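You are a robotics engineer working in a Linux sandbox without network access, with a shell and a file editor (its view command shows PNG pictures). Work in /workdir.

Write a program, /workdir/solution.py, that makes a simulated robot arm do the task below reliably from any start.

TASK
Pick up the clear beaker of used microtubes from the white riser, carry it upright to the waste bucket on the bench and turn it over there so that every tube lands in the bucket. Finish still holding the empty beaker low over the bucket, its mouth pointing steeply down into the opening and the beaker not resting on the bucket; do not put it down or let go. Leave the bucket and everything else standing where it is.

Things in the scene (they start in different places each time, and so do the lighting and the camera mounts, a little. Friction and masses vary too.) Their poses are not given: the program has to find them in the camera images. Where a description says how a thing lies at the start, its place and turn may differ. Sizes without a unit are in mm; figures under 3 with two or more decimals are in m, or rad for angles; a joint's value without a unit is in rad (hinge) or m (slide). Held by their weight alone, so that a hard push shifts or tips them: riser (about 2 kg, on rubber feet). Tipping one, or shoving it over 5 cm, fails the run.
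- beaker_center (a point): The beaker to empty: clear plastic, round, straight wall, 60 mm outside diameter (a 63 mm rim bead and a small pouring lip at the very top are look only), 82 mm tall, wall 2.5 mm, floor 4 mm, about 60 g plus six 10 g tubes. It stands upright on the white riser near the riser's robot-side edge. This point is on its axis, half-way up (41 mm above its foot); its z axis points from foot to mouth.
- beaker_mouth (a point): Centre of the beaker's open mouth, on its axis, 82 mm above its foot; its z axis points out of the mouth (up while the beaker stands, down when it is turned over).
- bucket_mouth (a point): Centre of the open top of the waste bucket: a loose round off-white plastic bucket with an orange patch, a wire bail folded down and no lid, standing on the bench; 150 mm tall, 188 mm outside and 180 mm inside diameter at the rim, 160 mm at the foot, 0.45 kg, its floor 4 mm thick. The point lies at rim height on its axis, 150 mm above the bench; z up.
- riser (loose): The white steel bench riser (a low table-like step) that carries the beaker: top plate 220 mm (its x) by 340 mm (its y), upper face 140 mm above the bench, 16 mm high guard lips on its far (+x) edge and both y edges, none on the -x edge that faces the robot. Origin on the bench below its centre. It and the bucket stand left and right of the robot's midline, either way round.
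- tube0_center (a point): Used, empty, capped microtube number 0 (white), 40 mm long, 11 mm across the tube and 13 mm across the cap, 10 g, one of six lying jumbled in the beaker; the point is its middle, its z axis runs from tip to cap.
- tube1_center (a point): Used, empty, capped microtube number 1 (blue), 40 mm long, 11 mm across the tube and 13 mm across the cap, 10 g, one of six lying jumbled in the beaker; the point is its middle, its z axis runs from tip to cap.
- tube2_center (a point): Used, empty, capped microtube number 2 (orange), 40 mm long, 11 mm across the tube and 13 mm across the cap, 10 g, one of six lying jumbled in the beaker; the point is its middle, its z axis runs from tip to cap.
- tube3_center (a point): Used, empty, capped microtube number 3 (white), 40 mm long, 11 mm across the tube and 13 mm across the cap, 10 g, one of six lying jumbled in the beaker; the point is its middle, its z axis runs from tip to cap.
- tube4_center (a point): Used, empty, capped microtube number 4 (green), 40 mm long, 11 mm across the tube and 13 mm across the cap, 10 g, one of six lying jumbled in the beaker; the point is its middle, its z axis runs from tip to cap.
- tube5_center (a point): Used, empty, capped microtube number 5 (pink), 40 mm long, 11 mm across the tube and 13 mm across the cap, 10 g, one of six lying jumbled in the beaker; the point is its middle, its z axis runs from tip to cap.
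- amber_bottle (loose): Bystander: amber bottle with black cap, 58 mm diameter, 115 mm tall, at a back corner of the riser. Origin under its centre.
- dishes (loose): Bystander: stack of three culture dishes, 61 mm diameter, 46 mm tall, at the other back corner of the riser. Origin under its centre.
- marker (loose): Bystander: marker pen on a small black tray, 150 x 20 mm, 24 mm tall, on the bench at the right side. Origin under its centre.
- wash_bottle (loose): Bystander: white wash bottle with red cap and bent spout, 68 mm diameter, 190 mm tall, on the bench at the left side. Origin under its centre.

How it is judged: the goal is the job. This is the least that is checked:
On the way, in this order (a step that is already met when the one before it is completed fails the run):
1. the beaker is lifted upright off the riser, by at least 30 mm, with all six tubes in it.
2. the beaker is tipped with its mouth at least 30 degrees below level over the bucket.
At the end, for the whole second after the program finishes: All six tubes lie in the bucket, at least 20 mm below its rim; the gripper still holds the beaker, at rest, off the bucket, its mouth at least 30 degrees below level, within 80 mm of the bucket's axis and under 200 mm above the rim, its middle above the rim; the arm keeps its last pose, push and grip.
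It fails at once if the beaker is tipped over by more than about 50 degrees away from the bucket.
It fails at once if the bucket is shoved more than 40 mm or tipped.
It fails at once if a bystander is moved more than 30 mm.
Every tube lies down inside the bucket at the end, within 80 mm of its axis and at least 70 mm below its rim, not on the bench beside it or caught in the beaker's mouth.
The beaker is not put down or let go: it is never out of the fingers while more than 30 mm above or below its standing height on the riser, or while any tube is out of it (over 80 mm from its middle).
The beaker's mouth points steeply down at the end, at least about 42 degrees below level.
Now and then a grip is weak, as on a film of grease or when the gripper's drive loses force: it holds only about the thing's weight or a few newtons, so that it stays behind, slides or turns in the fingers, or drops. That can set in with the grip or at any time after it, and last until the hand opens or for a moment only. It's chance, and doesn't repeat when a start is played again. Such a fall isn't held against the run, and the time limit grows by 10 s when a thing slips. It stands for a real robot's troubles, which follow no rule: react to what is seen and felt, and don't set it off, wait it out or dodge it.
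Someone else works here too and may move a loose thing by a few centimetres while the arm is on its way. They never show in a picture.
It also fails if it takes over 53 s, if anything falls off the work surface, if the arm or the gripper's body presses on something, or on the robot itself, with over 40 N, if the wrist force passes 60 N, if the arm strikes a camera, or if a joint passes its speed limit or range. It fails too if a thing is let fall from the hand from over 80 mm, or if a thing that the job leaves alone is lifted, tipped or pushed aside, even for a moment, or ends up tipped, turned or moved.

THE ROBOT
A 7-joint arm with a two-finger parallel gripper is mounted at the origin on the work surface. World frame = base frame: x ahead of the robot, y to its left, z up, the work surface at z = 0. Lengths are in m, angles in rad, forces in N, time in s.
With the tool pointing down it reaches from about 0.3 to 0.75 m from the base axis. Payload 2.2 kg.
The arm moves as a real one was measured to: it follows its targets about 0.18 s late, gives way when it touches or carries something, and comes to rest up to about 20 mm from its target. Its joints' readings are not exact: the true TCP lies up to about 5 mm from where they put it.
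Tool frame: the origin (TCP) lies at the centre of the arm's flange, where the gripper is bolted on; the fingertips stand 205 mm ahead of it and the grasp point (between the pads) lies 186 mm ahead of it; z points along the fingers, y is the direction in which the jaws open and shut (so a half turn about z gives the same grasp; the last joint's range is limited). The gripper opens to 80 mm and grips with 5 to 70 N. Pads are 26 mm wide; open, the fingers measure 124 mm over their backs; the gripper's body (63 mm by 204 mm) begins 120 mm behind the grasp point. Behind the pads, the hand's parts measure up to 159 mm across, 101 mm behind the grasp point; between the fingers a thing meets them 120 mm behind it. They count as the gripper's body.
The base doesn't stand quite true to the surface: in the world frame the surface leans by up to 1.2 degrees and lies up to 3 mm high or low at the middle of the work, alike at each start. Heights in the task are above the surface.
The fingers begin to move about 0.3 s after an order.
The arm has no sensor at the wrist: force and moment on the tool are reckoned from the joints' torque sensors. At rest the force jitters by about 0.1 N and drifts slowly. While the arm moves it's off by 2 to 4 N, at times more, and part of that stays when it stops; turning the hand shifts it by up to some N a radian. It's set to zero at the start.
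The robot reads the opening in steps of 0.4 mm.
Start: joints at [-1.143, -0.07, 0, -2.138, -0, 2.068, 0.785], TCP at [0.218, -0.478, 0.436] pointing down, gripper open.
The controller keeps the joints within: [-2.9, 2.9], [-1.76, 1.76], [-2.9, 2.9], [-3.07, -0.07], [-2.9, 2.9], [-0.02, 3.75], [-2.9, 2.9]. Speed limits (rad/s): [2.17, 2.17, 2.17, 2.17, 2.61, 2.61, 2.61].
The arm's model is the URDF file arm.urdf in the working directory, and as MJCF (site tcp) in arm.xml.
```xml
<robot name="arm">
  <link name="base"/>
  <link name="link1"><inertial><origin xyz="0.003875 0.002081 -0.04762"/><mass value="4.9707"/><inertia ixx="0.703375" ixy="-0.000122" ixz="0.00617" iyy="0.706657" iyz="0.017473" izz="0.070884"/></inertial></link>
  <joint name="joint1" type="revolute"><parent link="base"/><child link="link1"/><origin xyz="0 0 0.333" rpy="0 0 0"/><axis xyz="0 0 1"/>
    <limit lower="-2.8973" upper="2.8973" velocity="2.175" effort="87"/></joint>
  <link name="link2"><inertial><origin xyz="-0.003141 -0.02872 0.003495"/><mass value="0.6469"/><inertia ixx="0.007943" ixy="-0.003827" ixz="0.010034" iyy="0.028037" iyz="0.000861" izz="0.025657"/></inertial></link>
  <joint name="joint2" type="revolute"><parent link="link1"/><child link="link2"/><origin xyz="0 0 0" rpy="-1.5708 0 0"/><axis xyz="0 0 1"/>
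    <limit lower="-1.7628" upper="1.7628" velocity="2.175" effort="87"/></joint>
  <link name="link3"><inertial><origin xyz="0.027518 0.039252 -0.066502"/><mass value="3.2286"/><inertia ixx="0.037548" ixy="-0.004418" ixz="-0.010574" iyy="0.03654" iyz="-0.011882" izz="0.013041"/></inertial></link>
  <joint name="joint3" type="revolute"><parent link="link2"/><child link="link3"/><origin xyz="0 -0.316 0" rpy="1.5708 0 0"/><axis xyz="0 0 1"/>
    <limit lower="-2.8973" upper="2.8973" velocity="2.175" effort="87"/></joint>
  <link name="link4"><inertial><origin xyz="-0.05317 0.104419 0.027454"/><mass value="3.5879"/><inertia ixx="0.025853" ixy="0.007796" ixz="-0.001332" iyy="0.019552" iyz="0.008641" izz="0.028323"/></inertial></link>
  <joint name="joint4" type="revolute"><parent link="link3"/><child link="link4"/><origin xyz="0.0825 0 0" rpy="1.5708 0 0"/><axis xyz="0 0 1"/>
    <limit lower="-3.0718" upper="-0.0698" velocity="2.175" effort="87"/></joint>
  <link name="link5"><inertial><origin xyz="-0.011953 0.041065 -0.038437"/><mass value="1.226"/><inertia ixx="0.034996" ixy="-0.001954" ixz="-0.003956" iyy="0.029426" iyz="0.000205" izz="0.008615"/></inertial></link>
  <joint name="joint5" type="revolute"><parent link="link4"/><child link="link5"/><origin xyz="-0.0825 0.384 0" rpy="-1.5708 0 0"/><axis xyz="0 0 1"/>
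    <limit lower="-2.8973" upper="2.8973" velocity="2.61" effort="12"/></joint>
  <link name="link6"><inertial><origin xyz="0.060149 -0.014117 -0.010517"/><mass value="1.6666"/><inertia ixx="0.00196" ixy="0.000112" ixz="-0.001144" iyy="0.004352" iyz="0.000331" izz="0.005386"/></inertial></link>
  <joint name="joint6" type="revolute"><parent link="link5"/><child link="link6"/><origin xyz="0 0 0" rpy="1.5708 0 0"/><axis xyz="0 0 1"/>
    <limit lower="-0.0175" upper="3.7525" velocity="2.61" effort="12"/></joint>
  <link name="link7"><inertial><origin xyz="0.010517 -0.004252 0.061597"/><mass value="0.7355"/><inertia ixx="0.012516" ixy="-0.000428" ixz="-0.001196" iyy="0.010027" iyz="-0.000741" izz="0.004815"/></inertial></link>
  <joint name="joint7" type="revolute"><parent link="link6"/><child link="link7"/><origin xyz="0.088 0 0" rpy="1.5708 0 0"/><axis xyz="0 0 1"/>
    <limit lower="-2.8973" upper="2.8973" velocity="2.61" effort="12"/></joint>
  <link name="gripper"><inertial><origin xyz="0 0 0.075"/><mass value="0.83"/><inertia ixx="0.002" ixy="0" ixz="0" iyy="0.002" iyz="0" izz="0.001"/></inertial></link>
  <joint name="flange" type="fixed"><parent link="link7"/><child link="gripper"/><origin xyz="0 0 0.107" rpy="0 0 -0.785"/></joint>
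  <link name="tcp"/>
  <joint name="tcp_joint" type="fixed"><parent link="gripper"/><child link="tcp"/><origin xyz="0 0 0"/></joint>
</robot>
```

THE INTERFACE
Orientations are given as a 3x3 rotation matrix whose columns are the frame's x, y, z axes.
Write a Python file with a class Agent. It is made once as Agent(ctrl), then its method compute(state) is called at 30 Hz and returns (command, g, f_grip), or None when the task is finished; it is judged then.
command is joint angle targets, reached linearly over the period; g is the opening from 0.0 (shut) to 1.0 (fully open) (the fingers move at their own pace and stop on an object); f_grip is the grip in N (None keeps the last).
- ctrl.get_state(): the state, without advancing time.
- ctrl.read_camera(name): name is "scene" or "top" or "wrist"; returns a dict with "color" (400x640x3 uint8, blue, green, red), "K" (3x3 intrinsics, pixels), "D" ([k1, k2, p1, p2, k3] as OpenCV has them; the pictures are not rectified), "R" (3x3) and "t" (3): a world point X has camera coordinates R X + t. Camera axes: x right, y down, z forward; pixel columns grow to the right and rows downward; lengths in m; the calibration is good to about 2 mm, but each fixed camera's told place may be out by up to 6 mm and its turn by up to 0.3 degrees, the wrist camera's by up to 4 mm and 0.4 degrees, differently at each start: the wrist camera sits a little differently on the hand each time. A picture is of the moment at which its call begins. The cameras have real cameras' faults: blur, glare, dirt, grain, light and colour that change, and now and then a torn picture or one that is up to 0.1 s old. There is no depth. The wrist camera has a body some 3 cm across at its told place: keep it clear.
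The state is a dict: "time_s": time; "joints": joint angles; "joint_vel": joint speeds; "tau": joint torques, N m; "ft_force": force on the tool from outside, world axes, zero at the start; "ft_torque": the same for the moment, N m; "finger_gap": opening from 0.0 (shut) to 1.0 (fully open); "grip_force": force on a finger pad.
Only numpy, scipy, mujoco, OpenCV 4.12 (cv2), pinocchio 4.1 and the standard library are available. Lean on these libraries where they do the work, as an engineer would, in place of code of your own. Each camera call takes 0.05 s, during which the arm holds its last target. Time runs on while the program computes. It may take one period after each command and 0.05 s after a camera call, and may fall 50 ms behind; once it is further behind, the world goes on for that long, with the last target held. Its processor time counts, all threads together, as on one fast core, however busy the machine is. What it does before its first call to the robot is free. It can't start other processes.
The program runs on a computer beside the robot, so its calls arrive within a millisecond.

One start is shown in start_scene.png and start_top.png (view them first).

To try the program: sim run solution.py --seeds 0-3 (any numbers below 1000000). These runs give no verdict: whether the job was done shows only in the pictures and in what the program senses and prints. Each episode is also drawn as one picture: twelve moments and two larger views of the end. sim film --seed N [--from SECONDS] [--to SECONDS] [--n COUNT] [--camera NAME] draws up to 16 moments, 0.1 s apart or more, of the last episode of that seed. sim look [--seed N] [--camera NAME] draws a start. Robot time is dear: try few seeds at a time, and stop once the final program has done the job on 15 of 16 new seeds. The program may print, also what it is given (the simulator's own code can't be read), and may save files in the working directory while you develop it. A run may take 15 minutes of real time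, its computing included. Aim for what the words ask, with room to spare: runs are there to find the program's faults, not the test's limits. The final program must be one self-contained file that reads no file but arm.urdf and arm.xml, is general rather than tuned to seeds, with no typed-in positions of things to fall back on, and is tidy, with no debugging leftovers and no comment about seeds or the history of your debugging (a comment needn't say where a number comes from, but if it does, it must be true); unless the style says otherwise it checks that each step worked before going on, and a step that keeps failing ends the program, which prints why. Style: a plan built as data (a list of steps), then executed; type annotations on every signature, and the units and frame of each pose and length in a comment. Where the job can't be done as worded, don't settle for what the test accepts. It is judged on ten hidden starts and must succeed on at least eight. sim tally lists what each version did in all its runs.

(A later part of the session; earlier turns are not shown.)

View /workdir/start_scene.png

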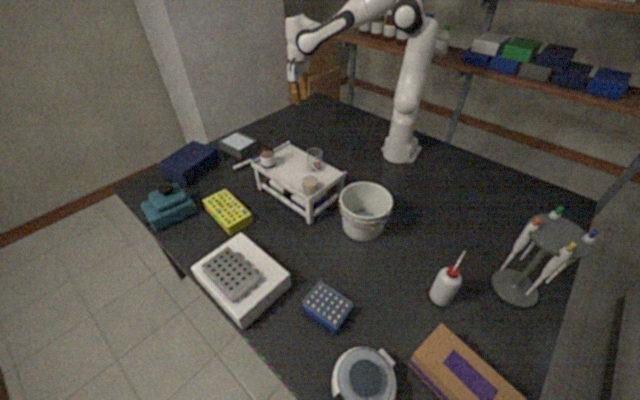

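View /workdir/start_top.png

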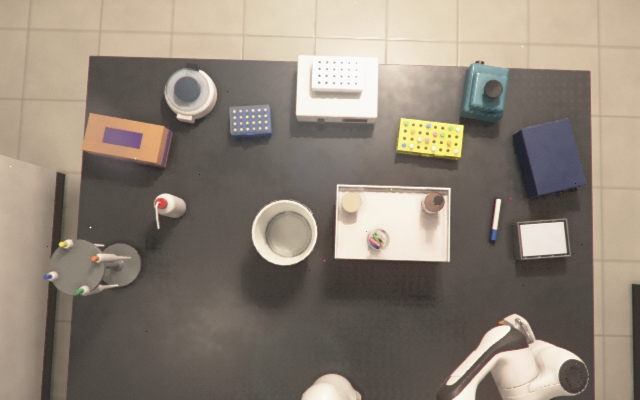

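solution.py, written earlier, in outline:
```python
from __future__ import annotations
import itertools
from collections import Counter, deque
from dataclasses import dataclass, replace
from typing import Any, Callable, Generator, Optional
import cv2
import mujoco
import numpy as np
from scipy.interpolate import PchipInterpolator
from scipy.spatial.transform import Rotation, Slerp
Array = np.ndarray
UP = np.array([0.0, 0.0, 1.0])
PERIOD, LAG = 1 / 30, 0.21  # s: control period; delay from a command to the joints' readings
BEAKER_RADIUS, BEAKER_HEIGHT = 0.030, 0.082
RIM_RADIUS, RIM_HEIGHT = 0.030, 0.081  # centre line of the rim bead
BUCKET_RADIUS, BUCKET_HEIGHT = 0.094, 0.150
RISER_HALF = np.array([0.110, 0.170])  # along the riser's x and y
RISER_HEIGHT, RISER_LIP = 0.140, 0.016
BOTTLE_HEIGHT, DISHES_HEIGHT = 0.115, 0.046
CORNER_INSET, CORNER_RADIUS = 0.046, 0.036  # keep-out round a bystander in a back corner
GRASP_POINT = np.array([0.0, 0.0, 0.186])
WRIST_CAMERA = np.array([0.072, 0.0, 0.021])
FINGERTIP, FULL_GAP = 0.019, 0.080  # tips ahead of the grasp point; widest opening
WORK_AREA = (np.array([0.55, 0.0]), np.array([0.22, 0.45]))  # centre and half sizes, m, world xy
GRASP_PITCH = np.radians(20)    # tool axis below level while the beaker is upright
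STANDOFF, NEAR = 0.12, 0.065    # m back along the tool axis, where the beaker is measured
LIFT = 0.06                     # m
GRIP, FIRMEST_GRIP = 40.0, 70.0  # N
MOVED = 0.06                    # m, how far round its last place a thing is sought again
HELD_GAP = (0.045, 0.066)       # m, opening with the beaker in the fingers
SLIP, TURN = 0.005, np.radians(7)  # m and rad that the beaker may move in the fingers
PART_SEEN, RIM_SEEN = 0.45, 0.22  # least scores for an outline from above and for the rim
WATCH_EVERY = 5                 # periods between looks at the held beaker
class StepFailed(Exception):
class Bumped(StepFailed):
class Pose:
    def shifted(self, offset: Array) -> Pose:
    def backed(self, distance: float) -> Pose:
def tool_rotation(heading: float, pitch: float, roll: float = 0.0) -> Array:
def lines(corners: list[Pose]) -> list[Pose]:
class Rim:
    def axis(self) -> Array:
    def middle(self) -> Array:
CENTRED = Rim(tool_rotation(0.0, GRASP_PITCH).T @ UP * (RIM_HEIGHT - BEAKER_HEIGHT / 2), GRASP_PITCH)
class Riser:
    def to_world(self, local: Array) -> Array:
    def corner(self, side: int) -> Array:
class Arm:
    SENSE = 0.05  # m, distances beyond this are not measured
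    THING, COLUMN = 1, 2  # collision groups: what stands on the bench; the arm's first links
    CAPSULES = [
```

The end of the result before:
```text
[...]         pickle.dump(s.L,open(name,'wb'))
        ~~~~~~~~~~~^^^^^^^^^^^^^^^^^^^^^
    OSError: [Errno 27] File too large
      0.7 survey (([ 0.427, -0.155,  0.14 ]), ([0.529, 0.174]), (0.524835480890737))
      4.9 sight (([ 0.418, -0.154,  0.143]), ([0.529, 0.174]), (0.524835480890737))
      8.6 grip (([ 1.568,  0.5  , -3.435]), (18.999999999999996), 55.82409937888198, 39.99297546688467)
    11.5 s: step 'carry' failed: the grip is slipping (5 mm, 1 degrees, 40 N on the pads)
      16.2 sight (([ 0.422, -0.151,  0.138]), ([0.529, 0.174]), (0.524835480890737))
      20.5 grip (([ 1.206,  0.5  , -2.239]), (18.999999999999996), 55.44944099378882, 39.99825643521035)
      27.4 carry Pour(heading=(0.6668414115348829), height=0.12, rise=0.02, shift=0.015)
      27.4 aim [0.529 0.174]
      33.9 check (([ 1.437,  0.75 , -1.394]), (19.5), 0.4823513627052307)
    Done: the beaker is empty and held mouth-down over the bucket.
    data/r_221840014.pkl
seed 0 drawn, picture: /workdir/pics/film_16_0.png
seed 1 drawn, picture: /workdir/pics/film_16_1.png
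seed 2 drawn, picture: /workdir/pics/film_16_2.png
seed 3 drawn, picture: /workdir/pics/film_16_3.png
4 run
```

```bash
cd /workdir; ls -la data | tail -4; ulimit -f; sim film --seed 1 --from 8.5 --to 14.5 --n 16 --camera wrist
```

View /workdir/pics/film_16_3.png

```text
-rw-r--r-- 1 agent agent  7046447 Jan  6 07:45 e1_21518933.pkl
-rw-r--r-- 1 agent agent  7046447 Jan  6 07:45 e1_21518971.pkl
-rw-r--r-- 1 agent agent 67108864 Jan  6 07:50 r_221840014.pkl
-rw-r--r-- 1 agent agent 67108864 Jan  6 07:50 r_221848534.pkl
unlimited
picture: /workdir/pics/part_0_1.png
```

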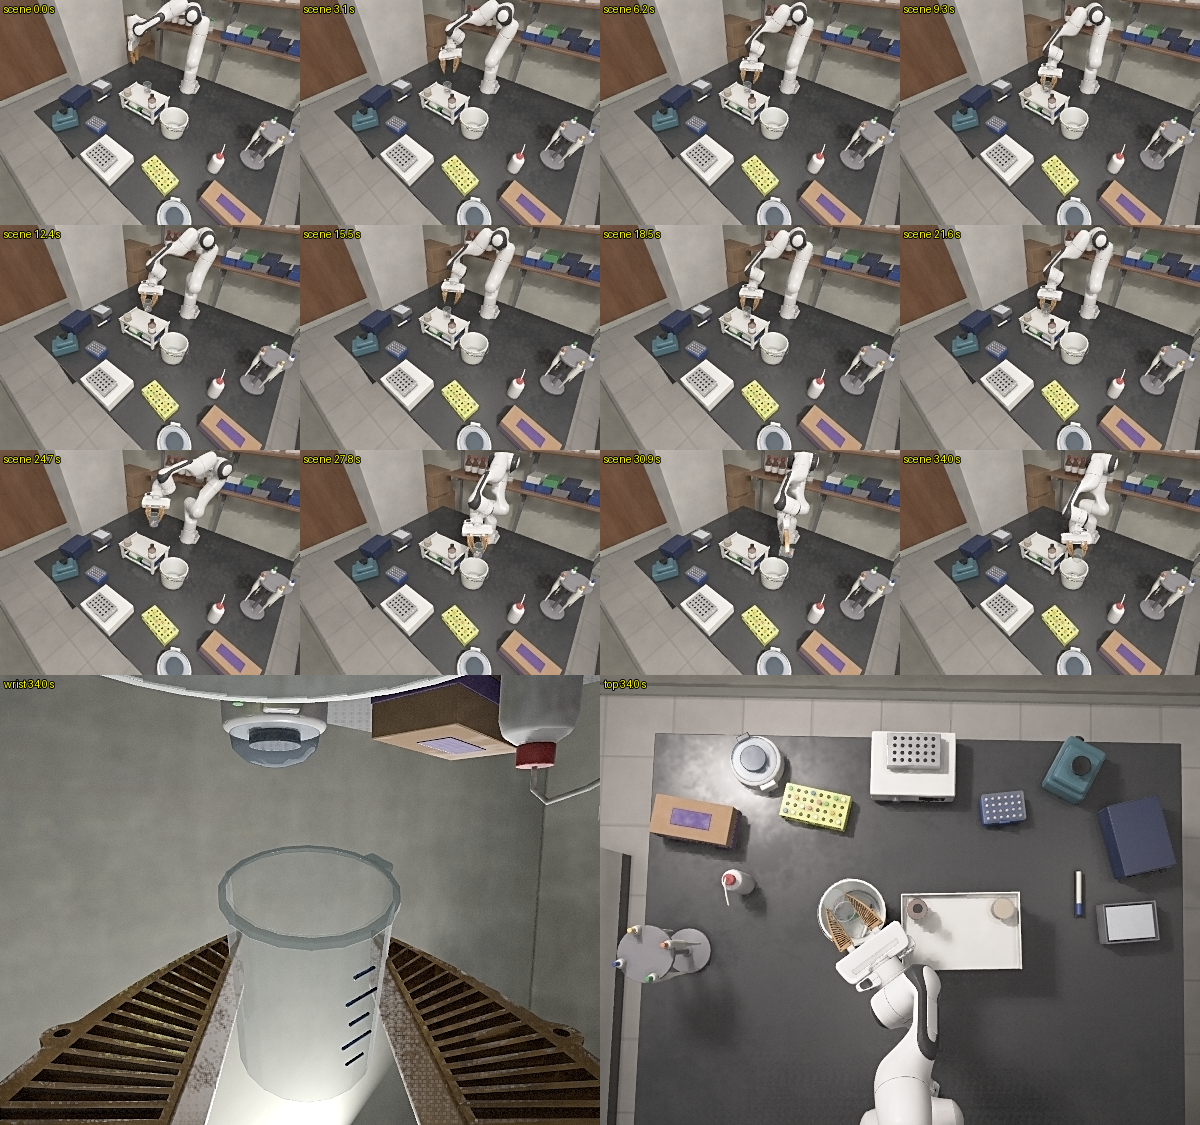

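View /workdir/pics/part_0_1.png

```bash
cd /workdir; cat > dev/rescue.py <<'E'
import pickle,glob,io,numpy as np,cv2
# the truncated logs still hold whole frames
for n,f in enumerate(sorted(glob.glob('data/r_*'))):
    u=pickle._Unpickler(open(f,'rb'))
    try: u.load()
    except Exception as e: pass
    pics=[v for v in u.memo.values() if isinstance(v,tuple) and len(v)==5 and isinstance(v[3],dict) and 'color' in v[3]]
    print(f,len(pics),pics[-1][0]); pickle.dump(pics,open(f'data/old{n}.pkl','wb'))
E
python dev/rescue.py; rm data/r_*
cat > dev/t4.py <<'E'
import sys; sys.path.insert(0,'.')
from solution import *
import pickle,glob
np.set_printoptions(precision=1,suppress=True)
out=[]
for f in ('data/old0.pkl','data/old1.pkl'):
    held=CENTRED;k=0
    for t,st,cam,v,q in pickle.load(open(f,'rb')):
        if cam!='wrist' or st not in('grip','lift','carry') or t>14: continue
        v=View(**v); v.color=v.color.astype(np.float32); rg=rim_ridges(v)
        r=fit_rim(v,rg,CENTRED,np.array([.009,.002,.008,.14]))
        print('%.1f'%t,st,r.centre*1000,r.middle*1000,'%.1f %.2f'%(np.degrees(r.pitch),r.score))
        if st=='carry':
            k+=1
            if k%2==0: 
                im=v.color[80:340,190:450]; out.append(np.vstack([(im*130/np.percentile(im,80)),np.dstack([128+rg[80:340,190:450]*200]*3)]).clip(0,255).astype(np.uint8))
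out=out[:12]; out+=[out[0]*0]*(12-len(out))
cv2.imwrite('pics/W.png',np.vstack([np.hstack(out[:6]),np.hstack(out[6:])]))
E
python dev/t4.py
```

View /workdir/pics/W.png

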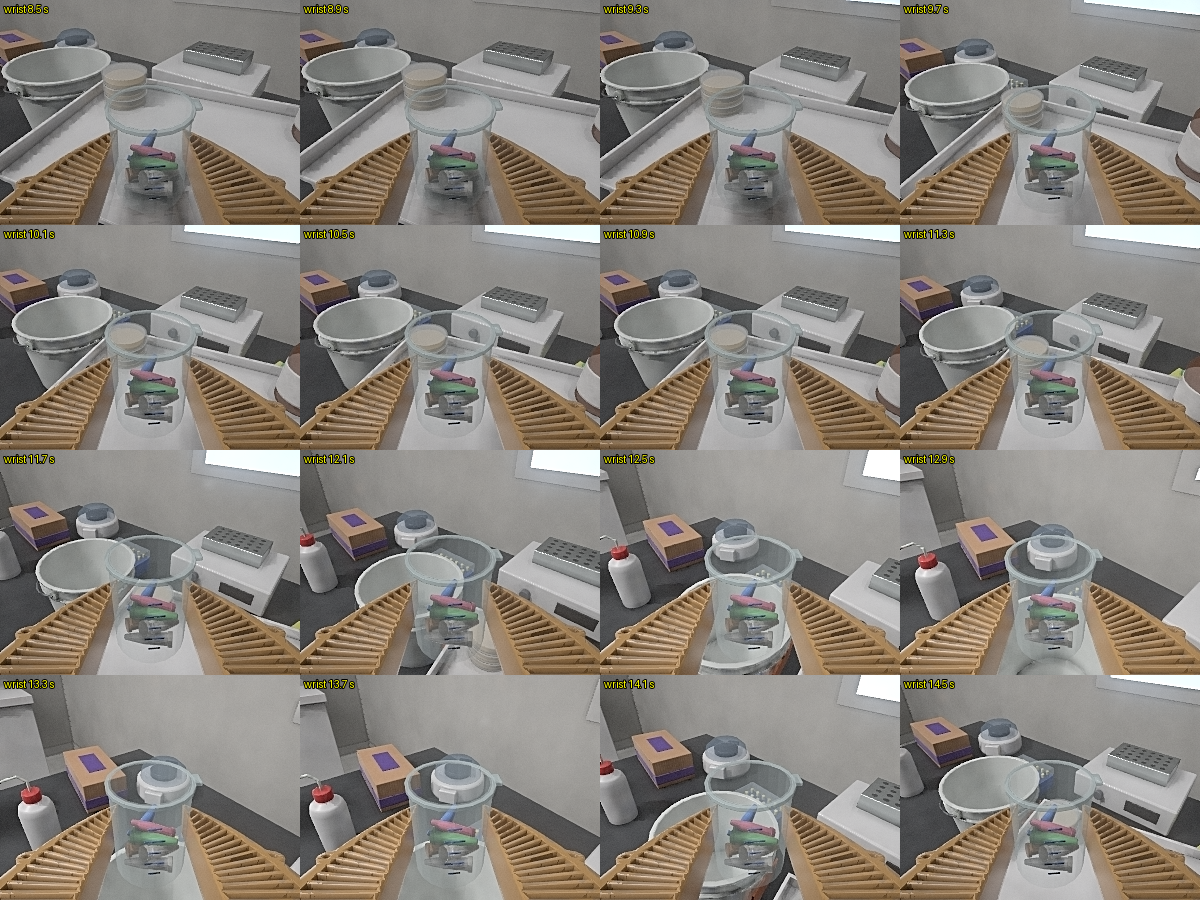

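```text
data/r_221840014.pkl 86 32.0667
data/r_221848534.pkl 86 40.475
8.6 grip [ 20.   -5.5 -24.1] [-19.8  -5.5 -20.6] 5.0 0.61
8.6 grip [ 20.   -5.5 -24.1] [-19.8  -5.5 -20.6] 5.0 0.60
8.6 lift [ 20.   -5.5 -24.1] [-19.8  -5.5 -20.6] 5.0 0.61
8.9 lift [ 20.   -5.5 -24.1] [-19.8  -5.5 -20.6] 5.0 0.61
9.2 lift [23.4 -5.5 -9.5] [-16.4  -5.5  -6.1] 5.0 0.62
9.4 lift [26.7 -5.5 -8.7] [-13.1  -5.5  -5.3] 5.0 0.60
9.6 lift [ 20.   -5.5 -24.1] [-19.8  -5.5 -20.6] 5.0 0.63
9.8 lift [ 20.   -5.5 -24.1] [-19.8  -5.5 -20.6] 5.0 0.61
10.0 lift [ 20.   -5.5 -24.1] [-19.8  -5.5 -20.6] 5.0 0.58
10.2 lift [ 20.   -5.5 -24.1] [-19.8  -5.5 -20.6] 5.0 0.58
10.3 lift [ 20.   -5.5 -24.1] [-19.8  -5.5 -20.6] 5.0 0.56
10.5 lift [ 20.   -5.5 -24.1] [-19.8  -5.5 -20.6] 5.0 0.57
10.7 lift [ 20.   -5.5 -24.1] [-19.8  -5.5 -20.6] 5.0 0.56
10.7 carry [26.8 -5.5 -6.2] [-13.1  -5.5  -2.7] 5.0 0.56
11.1 carry [ 20.   -5.5 -24.1] [-19.8  -5.5 -20.6] 5.0 0.55
11.3 carry [ 20.   -5.5 -24.1] [-19.8  -5.5 -20.6] 5.0 0.49
11.5 carry [ 21.6  -5.5 -22.9] [-18.2  -5.5 -19.4] 5.0 0.53
11.5 carry [24.9 -5.5 -7.3] [-14.9  -5.5  -3.8] 5.0 0.53
8.5 grip [ 43.7   2.5 -32.2] [  7.5   2.5 -15.3] 25.0 0.43
8.5 grip [ 43.7   2.5 -32.2] [  7.5   2.5 -15.3] 25.0 0.43
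8.5 lift [ 43.7   2.5 -32.2] [  7.5   2.5 -15.3] 25.0 0.42
8.8 lift [ 43.7   2.5 -32.2] [  7.5   2.5 -15.3] 25.0 0.44
9.0 lift [ 43.7   2.5 -32.2] [  7.5   2.5 -15.3] 25.0 0.43
9.2 lift [ 43.5   2.5 -32.4] [  8.5   2.5 -13. ] 29.0 0.43
9.4 lift [ 43.8   0.5 -32.6] [  8.8   0.5 -13.2] 29.0 0.44
9.7 lift [ 40.6  -5.5 -30.9] [  0.8  -5.5 -27.4] 5.0 0.44
9.9 lift [ 37.8  -2.5 -23.1] [ -0.3  -2.5 -10.7] 18.0 0.45
10.1 lift [ 20.4  -5.5 -24.1] [-19.5  -5.5 -20.6] 5.0 0.44
10.2 lift [ 20.   -5.5 -24.1] [-19.8  -5.5 -20.6] 5.0 0.44
10.4 lift [ 20.   -5.5 -24.1] [-19.8  -5.5 -20.6] 5.0 0.44
10.6 lift [ 33.6  -2.2 -10.2] [-5.9 -2.2 -3.6] 9.5 0.43
10.6 carry [ 20.   -5.5 -24.1] [-19.8  -5.5 -20.6] 5.0 0.44
10.8 carry [ 20.   -5.5 -24.1] [-19.8  -5.5 -20.6] 5.0 0.44
11.1 carry [ 20.   -5.5 -24.1] [-19.8  -5.5 -20.6] 5.0 0.44
11.3 carry [ 20.   -5.5 -24.1] [-19.8  -5.5 -20.6] 5.0 0.44
11.5 carry [ 20.   -5.5 -24.1] [-19.8  -5.5 -20.6] 5.0 0.44
11.7 carry [ 20.   -5.5 -24.1] [-19.8  -5.5 -20.6] 5.0 0.44
11.9 carry [ 29.   -5.5 -26.7] [-10.9  -5.5 -23.2] 5.0 0.44
12.2 carry [ 45.1   3.5 -32.4] [  7.2   3.5 -19.4] 19.0 0.45
12.4 carry [ 43.2   0.5 -31.4] [  3.3   0.5 -28. ] 5.0 0.19
12.6 carry [ 20.   -5.5 -24.1] [-19.8  -5.5 -20.6] 5.0 0.00
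12.8 carry [ 20.6  -5.5 -20.6] [-19.3  -5.5 -17.2] 5.0 0.02
13.0 carry [ 45.8  -3.  -12.8] [ 6.3 -3.  -6.6] 9.0 0.00
13.2 carry [ 20.   -5.5 -24.1] [-19.8  -5.5 -20.6] 5.0 0.08
```

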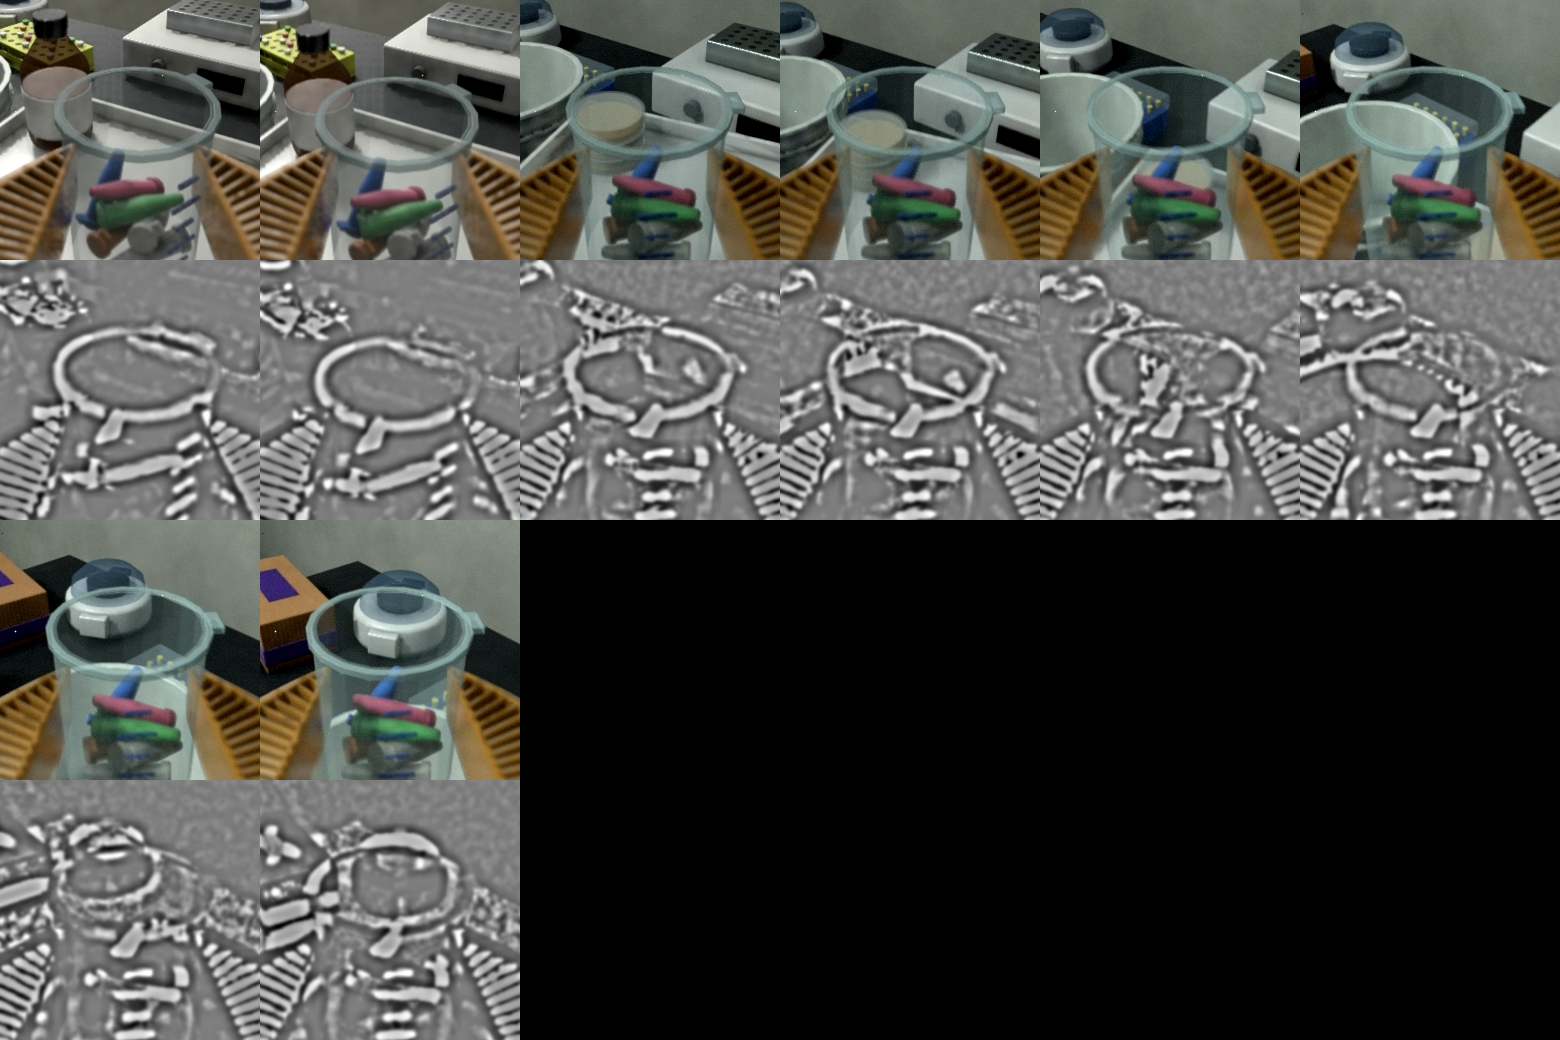

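```bash
cd /workdir; cat > dev/t4.py <<'E'
import sys; sys.path.insert(0,'.')
from solution import *
import pickle,glob,time
np.set_printoptions(precision=1,suppress=True,linewidth=200)
def lin(view,wl=0.0,sat=.06):
    color=cv2.GaussianBlur(view.color,(0,0),1.3)
    few=color[::8,::8].reshape(-1,3); few=few[few.min(1)>=np.percentile(few.min(1),60)]
    level=color/np.median(few,0)
    teal=(level[...,0]+level[...,1])/2-level[...,2]
    k=np.ones((15,15))
    thin=np.minimum(cv2.morphologyEx(teal,cv2.MORPH_TOPHAT,k)/sat,1)
    if wl:
        g=np.log(level[...,1]+.1)
        thin=(1-wl)*thin+wl*np.minimum(np.maximum(cv2.morphologyEx(g,cv2.MORPH_TOPHAT,k),cv2.morphologyEx(g,cv2.MORPH_BLACKHAT,k)*0)/.3,1)
    return cv2.GaussianBlur(thin,(0,0),1.5)-cv2.blur(thin,(21,21))
arm=Arm(); out=[]
F=[rim_ridges,lin,lambda v:lin(v,0,.12),lambda v:lin(v,.3,.08)]
for f in ('data/old0.pkl','data/old1.pkl'):
    k=0;mount=None
    for t,st,cam,v,q in pickle.load(open(f,'rb')):
        v=View(**v); v.color=v.color.astype(np.float32)
        if mount is None:
            P=arm.fk(q); R,tt=v.R@P.R,v.R@P.p+v.t; mount=(R,tt+R[:,1]*jaw_offset(replace(v,R=R,t=tt)))
        if cam!='wrist' or st not in('carry','tip','pour'): continue
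        v.R,v.t=mount; s=''
        for fn in F:
            r=fit_rim(v,fn(v),CENTRED,np.array([.018,.002,.012,.21])); s+='| %s %4.1f %.2f '%(' '.join('%5.1f'%x for x in r.middle*1000),np.degrees(r.pitch),r.score)
        print('%.1f'%t,st,s)
        k+=1
        if k%7==0: 
            im=v.color[80:340,190:450]; out.append(np.vstack([(im*130/np.percentile(im,80))]+[np.dstack([128+fn(v)[80:340,190:450]*200]*3) for fn in F[1:]]).clip(0,255).astype(np.uint8))
cv2.imwrite('pics/W.png',np.hstack(out[-7:]))
E
python dev/t4.py
```

View /workdir/pics/W.png

```text
10.7 carry |   2.5   1.3  -8.3 17.5 0.31 |   1.5   0.5  -1.3 19.0 0.46 |   1.9   0.8  -1.4 19.0 0.32 |   1.7   0.8  -0.8 19.0 0.39 
11.1 carry |   1.5   0.5  -2.4 19.0 0.32 |   1.5   0.3  -1.3 19.0 0.46 |   1.9   0.8  -1.4 19.0 0.32 |   1.7   0.8  -0.8 19.0 0.39 
11.3 carry |  -1.9   0.3  -1.1 18.5 0.28 |  -1.8   0.3   0.6 18.5 0.47 |  -1.4   0.5  -0.6 18.5 0.32 |  -1.5   0.5   0.5 18.5 0.40 
11.5 carry |  -3.2   0.3  -1.4 18.0 0.29 |  -2.8   0.3  -0.6 18.0 0.47 |  -2.9   0.5  -0.4 18.0 0.32 |  -2.9   0.5  -0.4 18.0 0.39 
11.5 carry |  -3.0   0.3  -2.0 18.0 0.29 |  -2.9   0.3  -0.4 18.0 0.46 |  -2.9   0.5  -0.4 18.0 0.32 |  -2.9   0.5  -0.4 18.0 0.38 
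22.6 carry |   1.0   0.5  -1.6 19.0 0.32 |   1.3   0.5  -2.1 18.5 0.47 |   1.3   0.8  -0.7 19.0 0.33 |   1.1   0.8  -0.1 19.0 0.40 
22.9 carry |   0.8   0.3  -0.1 19.5 0.33 |   1.3   0.5  -2.1 18.5 0.47 |   1.3   0.8  -0.7 19.0 0.33 |   1.1   0.5  -0.1 19.0 0.40 
23.1 carry |   0.8   0.5  -1.0 19.0 0.32 |   1.3   0.5  -2.1 18.5 0.46 |   1.4   0.8  -1.6 18.5 0.33 |   1.1   0.5  -0.1 19.0 0.40 
23.3 carry |   0.8   0.5  -2.1 19.0 0.34 |   1.2   0.5  -1.2 19.0 0.45 |   1.1   0.8  -0.1 19.0 0.32 |   1.1   0.8  -0.1 19.0 0.39 
23.5 carry |   0.9   0.5  -1.8 19.5 0.30 |   1.5   0.5  -2.7 18.5 0.45 |   1.1   0.8  -0.1 19.0 0.34 |   1.4   0.8  -1.6 18.5 0.39 
23.8 carry |   1.5   0.5  -4.5 19.0 0.31 |   1.5   0.5  -2.7 18.5 0.43 |   1.4   0.8  -1.6 18.5 0.33 |   1.4   0.5  -1.6 18.5 0.37 
24.0 carry |   1.2   1.0  -2.1 20.0 0.33 |   1.6   0.5  -3.6 18.0 0.43 |   1.4   0.8  -1.6 18.5 0.31 |   1.4   0.8  -1.6 18.5 0.33 
24.2 carry |   1.2   0.5  -2.1 20.0 0.33 |   1.6   0.3  -3.6 18.0 0.42 |   1.6   0.5  -3.6 18.0 0.30 |   1.8   0.5  -2.8 18.5 0.35 
24.4 carry |   1.5   0.5  -3.6 19.5 0.36 |   1.6   0.5  -3.6 18.0 0.43 |   1.6   0.5  -3.6 18.0 0.32 |   1.8   0.5  -2.8 18.5 0.36 
24.6 carry |   1.5   0.5  -3.6 19.5 0.34 |   1.8   0.3  -4.2 18.0 0.42 |   1.8   0.5  -4.2 18.0 0.34 |   1.1   1.3   1.9 19.5 0.36 
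24.8 carry |   1.2   0.5  -3.4 19.5 0.37 |   1.6   0.3  -3.3 18.5 0.41 |   1.6   0.5  -3.3 18.5 0.35 |   1.8   0.3  -3.9 18.5 0.32 
25.1 carry |   1.5   0.5  -4.7 18.0 0.31 |   1.2   0.3  -1.2 19.0 0.38 |   1.4   0.8  -1.8 19.0 0.35 |   1.3   0.8  -0.7 19.0 0.35 
25.3 carry |   0.8   0.8  -3.4 18.0 0.28 |   1.4   0.5  -2.7 18.5 0.33 |   1.2   0.8  -1.2 19.0 0.32 |   1.4   0.8  -1.6 18.5 0.34 
25.5 carry |   1.0   0.5  -2.7 19.0 0.28 |   1.4   0.5  -1.8 19.0 0.34 |   1.4   0.8  -1.8 19.0 0.31 |   1.5   0.8  -1.3 19.0 0.35 
25.7 carry |   1.2   1.0  -1.2 19.0 0.30 |   0.9   0.8   2.5 19.5 0.39 |   1.1   1.0  -0.1 19.0 0.33 |   1.2   1.0   1.3 19.5 0.41 
25.9 carry |   1.0   0.5  -0.6 19.0 0.38 |   0.9   0.8   1.6 19.0 0.45 |   1.1   0.8  -0.1 19.0 0.42 |   1.3   0.8   0.4 19.0 0.47 
26.1 carry |   0.6   0.3   1.7 20.5 0.35 |   0.8   0.8   2.5 19.5 0.44 |   1.1   0.8  -0.1 19.0 0.41 |   1.2   0.8   1.3 19.5 0.45 
26.4 carry |   1.1   0.5  -2.3 19.0 0.30 |   1.4   0.8  -1.6 18.5 0.39 |   1.4   0.8  -1.6 18.5 0.36 |   1.1   0.8  -0.1 19.0 0.41 
26.6 carry |   2.2   0.8   2.9 22.5 0.24 |   1.2   0.8   2.9 20.5 0.33 |   1.3   1.0   2.5 20.5 0.29 |   1.4   0.8   0.7 19.5 0.34 
26.8 carry |   1.0   0.8  -2.1 18.5 0.21 |   1.3   1.0  -2.1 18.5 0.34 |   1.2   1.0   0.2 19.5 0.30 |   1.4   1.0   0.7 19.5 0.35 
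27.0 carry |   0.7   0.5  -5.7 17.0 0.24 |   1.3   1.0   0.2 19.5 0.33 |   1.5   1.0  -0.4 19.5 0.29 |   1.5   1.0  -1.3 19.0 0.33 
27.2 carry |   0.5   0.8  -2.1 19.0 0.24 |   1.5   1.0  -0.4 19.5 0.32 |   1.3   1.0  -0.7 19.0 0.29 |   1.5   1.0  -1.3 19.0 0.33 
27.4 tip |   0.9   0.8  -1.8 19.5 0.25 |   1.6   1.0  -1.0 19.5 0.31 |   1.5   1.0  -0.4 19.5 0.30 |   1.5   1.0  -1.3 19.0 0.32 
27.8 tip |   0.8   0.8  -3.7 18.5 0.25 |   1.6   1.0  -1.0 19.5 0.32 |   1.5   1.0  -0.4 19.5 0.29 |   1.5   1.0  -1.3 19.0 0.33 
28.0 tip |   0.7   0.5  -2.6 18.5 0.25 |   1.3   1.0   0.2 19.5 0.32 |   1.6   1.0   0.1 19.5 0.29 |   1.5   1.0   0.7 19.5 0.34 
28.2 tip |   1.7   0.8  -9.3 17.0 0.24 |   1.8   1.3  -3.9 18.5 0.31 |   1.7   1.3  -3.3 18.5 0.26 |   1.6   1.3   0.1 19.5 0.30 
28.4 tip |   1.0   0.8  -2.8 19.5 0.25 |   1.4   0.5  -2.7 18.5 0.33 |   1.5   0.5  -2.7 18.5 0.27 |   1.2   0.5   1.3 19.5 0.28 
28.6 tip |   1.6   1.0  -5.6 19.0 0.29 |   0.3   1.5   8.2 21.5 0.30 |   2.0   0.8  -4.8 18.0 0.27 |   2.0   1.0  -3.4 18.5 0.28 
28.9 tip |   0.6   0.5   1.4 21.5 0.32 |   1.0   0.8   0.5 19.0 0.36 |   1.1   0.8  -0.1 19.0 0.27 |   1.1   0.5  -0.1 19.0 0.31 
29.1 tip |   1.6   0.8  -4.4 17.0 0.33 |   1.3   0.3  -3.1 18.0 0.38 |   1.4   0.5  -3.0 18.0 0.25 |   1.4   0.3  -1.6 18.5 0.29 
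29.3 tip |   1.7   0.8  -4.2 18.0 0.34 |   1.3   0.5  -2.0 18.0 0.35 |   1.3   0.8  -2.1 18.5 0.22 |   0.9   0.3   0.5 19.0 0.25 
29.5 pour |   1.6   1.0  -3.3 18.5 0.39 |   1.3   1.0  -0.7 19.0 0.38 |   1.4   0.8  -1.8 19.0 0.25 |   0.9   0.5   0.3 19.5 0.25 
29.7 pour |   1.2   1.5  -0.9 19.5 0.39 |   1.1   1.3  -0.1 19.0 0.35 |   1.3   1.3  -1.9 19.5 0.22 |   1.1   0.8  -0.1 19.0 0.22 
29.9 pour |   1.2   1.5  -0.9 19.5 0.39 |   1.0   1.3  -0.3 19.5 0.35 |   1.3   1.3  -1.9 19.5 0.22 |   1.2   0.8  -1.2 19.0 0.22 
30.1 pour |   1.1   1.3  -1.3 21.0 0.35 |   1.5   0.8  -2.4 17.5 0.33 |   1.4   0.8  -2.6 18.0 0.20 |   1.0   0.5  -0.1 18.5 0.22 
30.3 pour |   1.3   1.0  -1.8 19.0 0.39 |   1.2   0.8  -1.2 19.0 0.36 |   1.1   0.5  -0.2 19.5 0.22 |   0.7   0.3   0.9 19.5 0.23 
30.6 pour |   1.6   1.0  -3.3 18.5 0.39 |   1.0   0.5  -0.3 19.5 0.35 |   1.2   0.5  -1.2 19.0 0.21 |   0.7   0.3   0.8 20.0 0.22 
30.8 pour |   1.6   1.0  -3.3 18.5 0.38 |   1.1   0.5  -0.2 19.5 0.33 |   0.4  -0.2   3.3 21.0 0.18 |   0.4  -0.2   3.3 21.0 0.21 
31.0 pour |   1.3   0.8  -1.9 19.5 0.39 |   0.8   0.5   1.1 20.5 0.35 |   0.9   0.5   0.2 20.0 0.19 |   0.6   0.0   1.7 20.5 0.21 
31.2 pour |   1.1   0.8  -0.4 20.0 0.40 |   0.6   0.5   0.7 20.5 0.39 |   0.8   0.5   0.1 20.5 0.24 |   0.6   0.3   1.6 21.0 0.25 
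31.4 pour |   1.3   0.8  -1.9 19.5 0.39 |   1.4   1.0  -2.6 20.0 0.35 |   1.2   1.0  -2.1 20.0 0.23 |   1.3   1.0  -3.1 20.0 0.21 
31.6 pour |   1.4   1.0  -1.6 20.0 0.32 |   0.6   0.3   3.0 21.5 0.27 |   0.5   0.0   3.6 21.5 0.16 |   0.6   0.3   3.0 21.5 0.17 
31.9 pour |   1.1   0.8  -0.4 20.0 0.42 |   0.5   0.3   3.6 21.5 0.37 |   4.7   3.8 -23.8 15.0 0.19 |   0.2   0.0   5.0 22.0 0.20 
32.1 pour |   1.3   0.8  -1.9 19.5 0.48 |   1.2   0.8  -1.0 20.0 0.41 |   1.2   0.8  -1.0 20.0 0.21 |   1.2   0.5  -2.1 20.0 0.21 
10.6 carry |   1.1   0.8  -3.0 18.0 0.25 |   2.1  -0.2  -3.1 19.0 0.35 |   1.9   0.0  -2.5 19.0 0.23 |   1.7  -0.2  -0.8 19.0 0.27 
10.8 carry |   2.9  -0.7   0.0 22.5 0.28 |   2.2  -0.2  -5.1 18.5 0.35 |   1.9   0.0  -2.5 19.0 0.24 |   1.8  -0.2  -2.8 18.5 0.27 
11.1 carry |   2.8  -0.2   0.7 22.5 0.28 |   2.2   0.0  -4.0 18.5 0.37 |   2.0   0.0  -2.2 19.5 0.26 |   1.9   0.0  -1.4 19.0 0.29 
11.3 carry |   2.6   0.0   2.2 23.0 0.30 |   1.9   0.3  -2.5 19.0 0.39 |   1.9   0.3  -2.5 19.0 0.25 |   1.7   0.0  -1.9 19.0 0.29 
11.5 carry |   3.0   0.0   0.6 23.0 0.23 |   1.9   0.3  -3.4 18.5 0.36 |   1.9   0.3  -2.5 19.0 0.23 |   1.8   0.3  -2.8 18.5 0.28 
11.7 carry |   2.9   0.0   1.2 23.0 0.26 |   1.7   0.0  -2.8 18.5 0.37 |   1.7   0.3  -2.8 18.5 0.22 |   1.8   0.0  -2.8 18.5 0.29 
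11.9 carry |   0.1   0.3  -5.0 17.0 0.23 |   1.7   0.0  -2.8 18.5 0.39 |   1.7   0.0  -1.9 19.0 0.24 |   1.5   0.0  -1.3 19.0 0.33 
12.2 carry |  -1.2  -2.5  11.1 20.0 0.20 |   1.5  -0.2  -1.3 19.0 0.41 |   1.5   0.0  -1.3 19.0 0.25 |   1.5   0.0  -0.2 19.0 0.36 
12.4 carry |   3.3   0.5 -13.6 17.0 0.18 |   1.5   0.0  -0.4 19.5 0.39 |   1.5   0.0  -0.4 19.5 0.24 |   1.5   0.0  -1.3 19.0 0.31 
12.6 carry |   3.9   0.3 -22.6 13.5 0.17 |   1.5   0.3  -0.4 19.5 0.30 |   1.4   0.3   0.6 20.0 0.18 |   1.5   0.3  -0.2 19.0 0.28 
12.8 carry |  -1.4  -3.0  12.8 10.0 0.18 |   1.5   0.0  -1.3 19.0 0.32 |   1.6   0.3   0.1 19.5 0.20 |   1.4   0.3  -1.6 18.5 0.30 
13.0 carry |   1.9  -1.7  26.1 34.0 0.19 |   1.5   0.3  -0.9 19.0 0.28 |   1.5   0.3   0.1 19.5 0.19 |   1.5   0.3  -0.2 19.0 0.29 
13.2 carry |   2.5  -0.5  12.3 22.0 0.21 |   2.2   0.3   0.6 20.5 0.30 |   2.2   0.3   2.0 21.0 0.20 |   1.8   0.0  -0.5 19.5 0.30 
14.9 carry |   0.8   1.0  -1.9 18.5 0.29 |   1.5   0.3  -1.3 19.0 0.34 |   1.6   0.3  -1.0 19.5 0.25 |   1.6   0.0   0.1 19.5 0.29 
25.2 carry |   1.8   0.3  -3.5 19.0 0.29 |   1.9   0.0  -2.5 19.0 0.37 |   1.7   0.3  -1.9 19.0 0.25 |   1.8   0.0  -1.7 18.5 0.29 
25.5 carry |   1.8   0.3  -3.5 19.0 0.29 |   1.9   0.0  -2.5 19.0 0.37 |   1.7   0.0  -1.9 19.0 0.25 |   1.5  -0.2  -0.2 19.0 0.29 
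25.7 carry |   3.1  -0.7   2.6 23.5 0.26 |   2.3  -0.2  -3.5 18.5 0.36 |   2.1   0.0  -2.0 19.0 0.24 |   2.0  -0.2  -2.4 18.5 0.28 
25.9 carry |   2.7  -0.2   4.2 23.5 0.29 |   2.1   0.3  -2.0 19.0 0.39 |   2.1   0.3  -2.0 19.0 0.27 |   2.0   0.0  -0.0 19.5 0.30 
26.1 carry |   1.7   0.5  -3.8 18.5 0.23 |   2.0   0.3  -3.3 18.0 0.38 |   1.9   0.3  -2.4 18.5 0.25 |   2.1   0.3  -3.3 18.0 0.28 
26.4 carry |   3.2   0.0   1.1 23.0 0.26 |   1.9   0.3  -2.4 18.5 0.36 |   1.9   0.3  -2.4 18.5 0.23 |   2.0   0.3  -2.4 18.5 0.29 
26.6 carry |   0.5   0.0  -5.1 17.0 0.25 |   2.0   0.0  -3.4 18.5 0.39 |   1.8   0.0  -1.8 18.5 0.24 |   1.5   0.0  -0.2 19.0 0.32 
26.8 carry |   0.0   0.5  -5.4 16.5 0.22 |   1.8   0.0  -1.8 18.5 0.41 |   1.5   0.0  -0.2 19.0 0.25 |   1.5   0.0  -0.2 19.0 0.35 
27.0 carry |   2.4   0.8  -6.9 18.5 0.27 |   1.5   0.0  -0.2 19.0 0.42 |   2.0   0.3  -2.4 18.5 0.27 |   1.8   0.0  -0.4 19.0 0.35 
27.2 carry |   2.7   1.3 -10.3 17.5 0.23 |   2.0   0.0  -2.4 18.5 0.36 |   1.9   0.0  -0.4 19.0 0.26 |   1.9   0.0  -0.4 19.0 0.32 
28.6 carry |   1.9   0.3  -3.2 19.5 0.27 |   1.9   0.3  -2.5 19.0 0.39 |   1.9   0.3  -2.5 19.0 0.24 |   1.9   0.0  -1.5 19.0 0.27 
38.9 carry |   1.1   0.5  -2.4 19.5 0.28 |   1.4   0.5  -1.5 19.5 0.36 |   1.5   0.5  -2.4 19.0 0.25 |   1.4   0.0  -1.6 18.5 0.28 
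39.2 carry |   1.2   0.5  -3.3 19.0 0.30 |   1.5   0.5  -2.4 19.0 0.36 |   1.6   0.5  -3.3 18.5 0.24 |   1.5   0.0  -2.5 18.0 0.28 
39.4 carry |   0.9   0.8  -2.3 19.0 0.27 |   1.5   0.8  -1.4 19.5 0.33 |   2.0   0.0  -3.4 18.5 0.22 |   1.8  -0.2  -1.7 18.5 0.26 
39.6 carry |   2.3  -0.2   2.7 23.5 0.27 |   1.9   0.3  -2.5 19.0 0.38 |   1.6   0.3  -1.0 19.5 0.25 |   1.6   0.0   0.1 19.5 0.29 
39.8 carry |   2.7  -0.2   2.2 24.0 0.24 |   1.8   0.3  -2.8 18.5 0.35 |   1.8   0.3  -2.8 18.5 0.23 |   1.8   0.3  -2.8 18.5 0.27 
40.0 carry |   3.0   0.3   1.5 23.5 0.27 |   1.8   0.0  -3.9 18.5 0.35 |   1.8   0.0  -2.8 18.5 0.21 |   1.8   0.0  -2.8 18.5 0.28 
40.3 carry |   0.3   0.3  -5.6 17.0 0.23 |   1.7   0.3  -3.3 18.5 0.36 |   1.7   0.3  -3.3 18.5 0.22 |   1.8   0.3  -2.8 18.5 0.30 
40.5 carry |  -0.2   0.5  -5.6 16.5 0.23 |   1.3   0.0  -1.8 19.0 0.38 |   1.3   0.0  -0.7 19.0 0.23 |   1.5   0.0  -1.3 19.0 0.33
```

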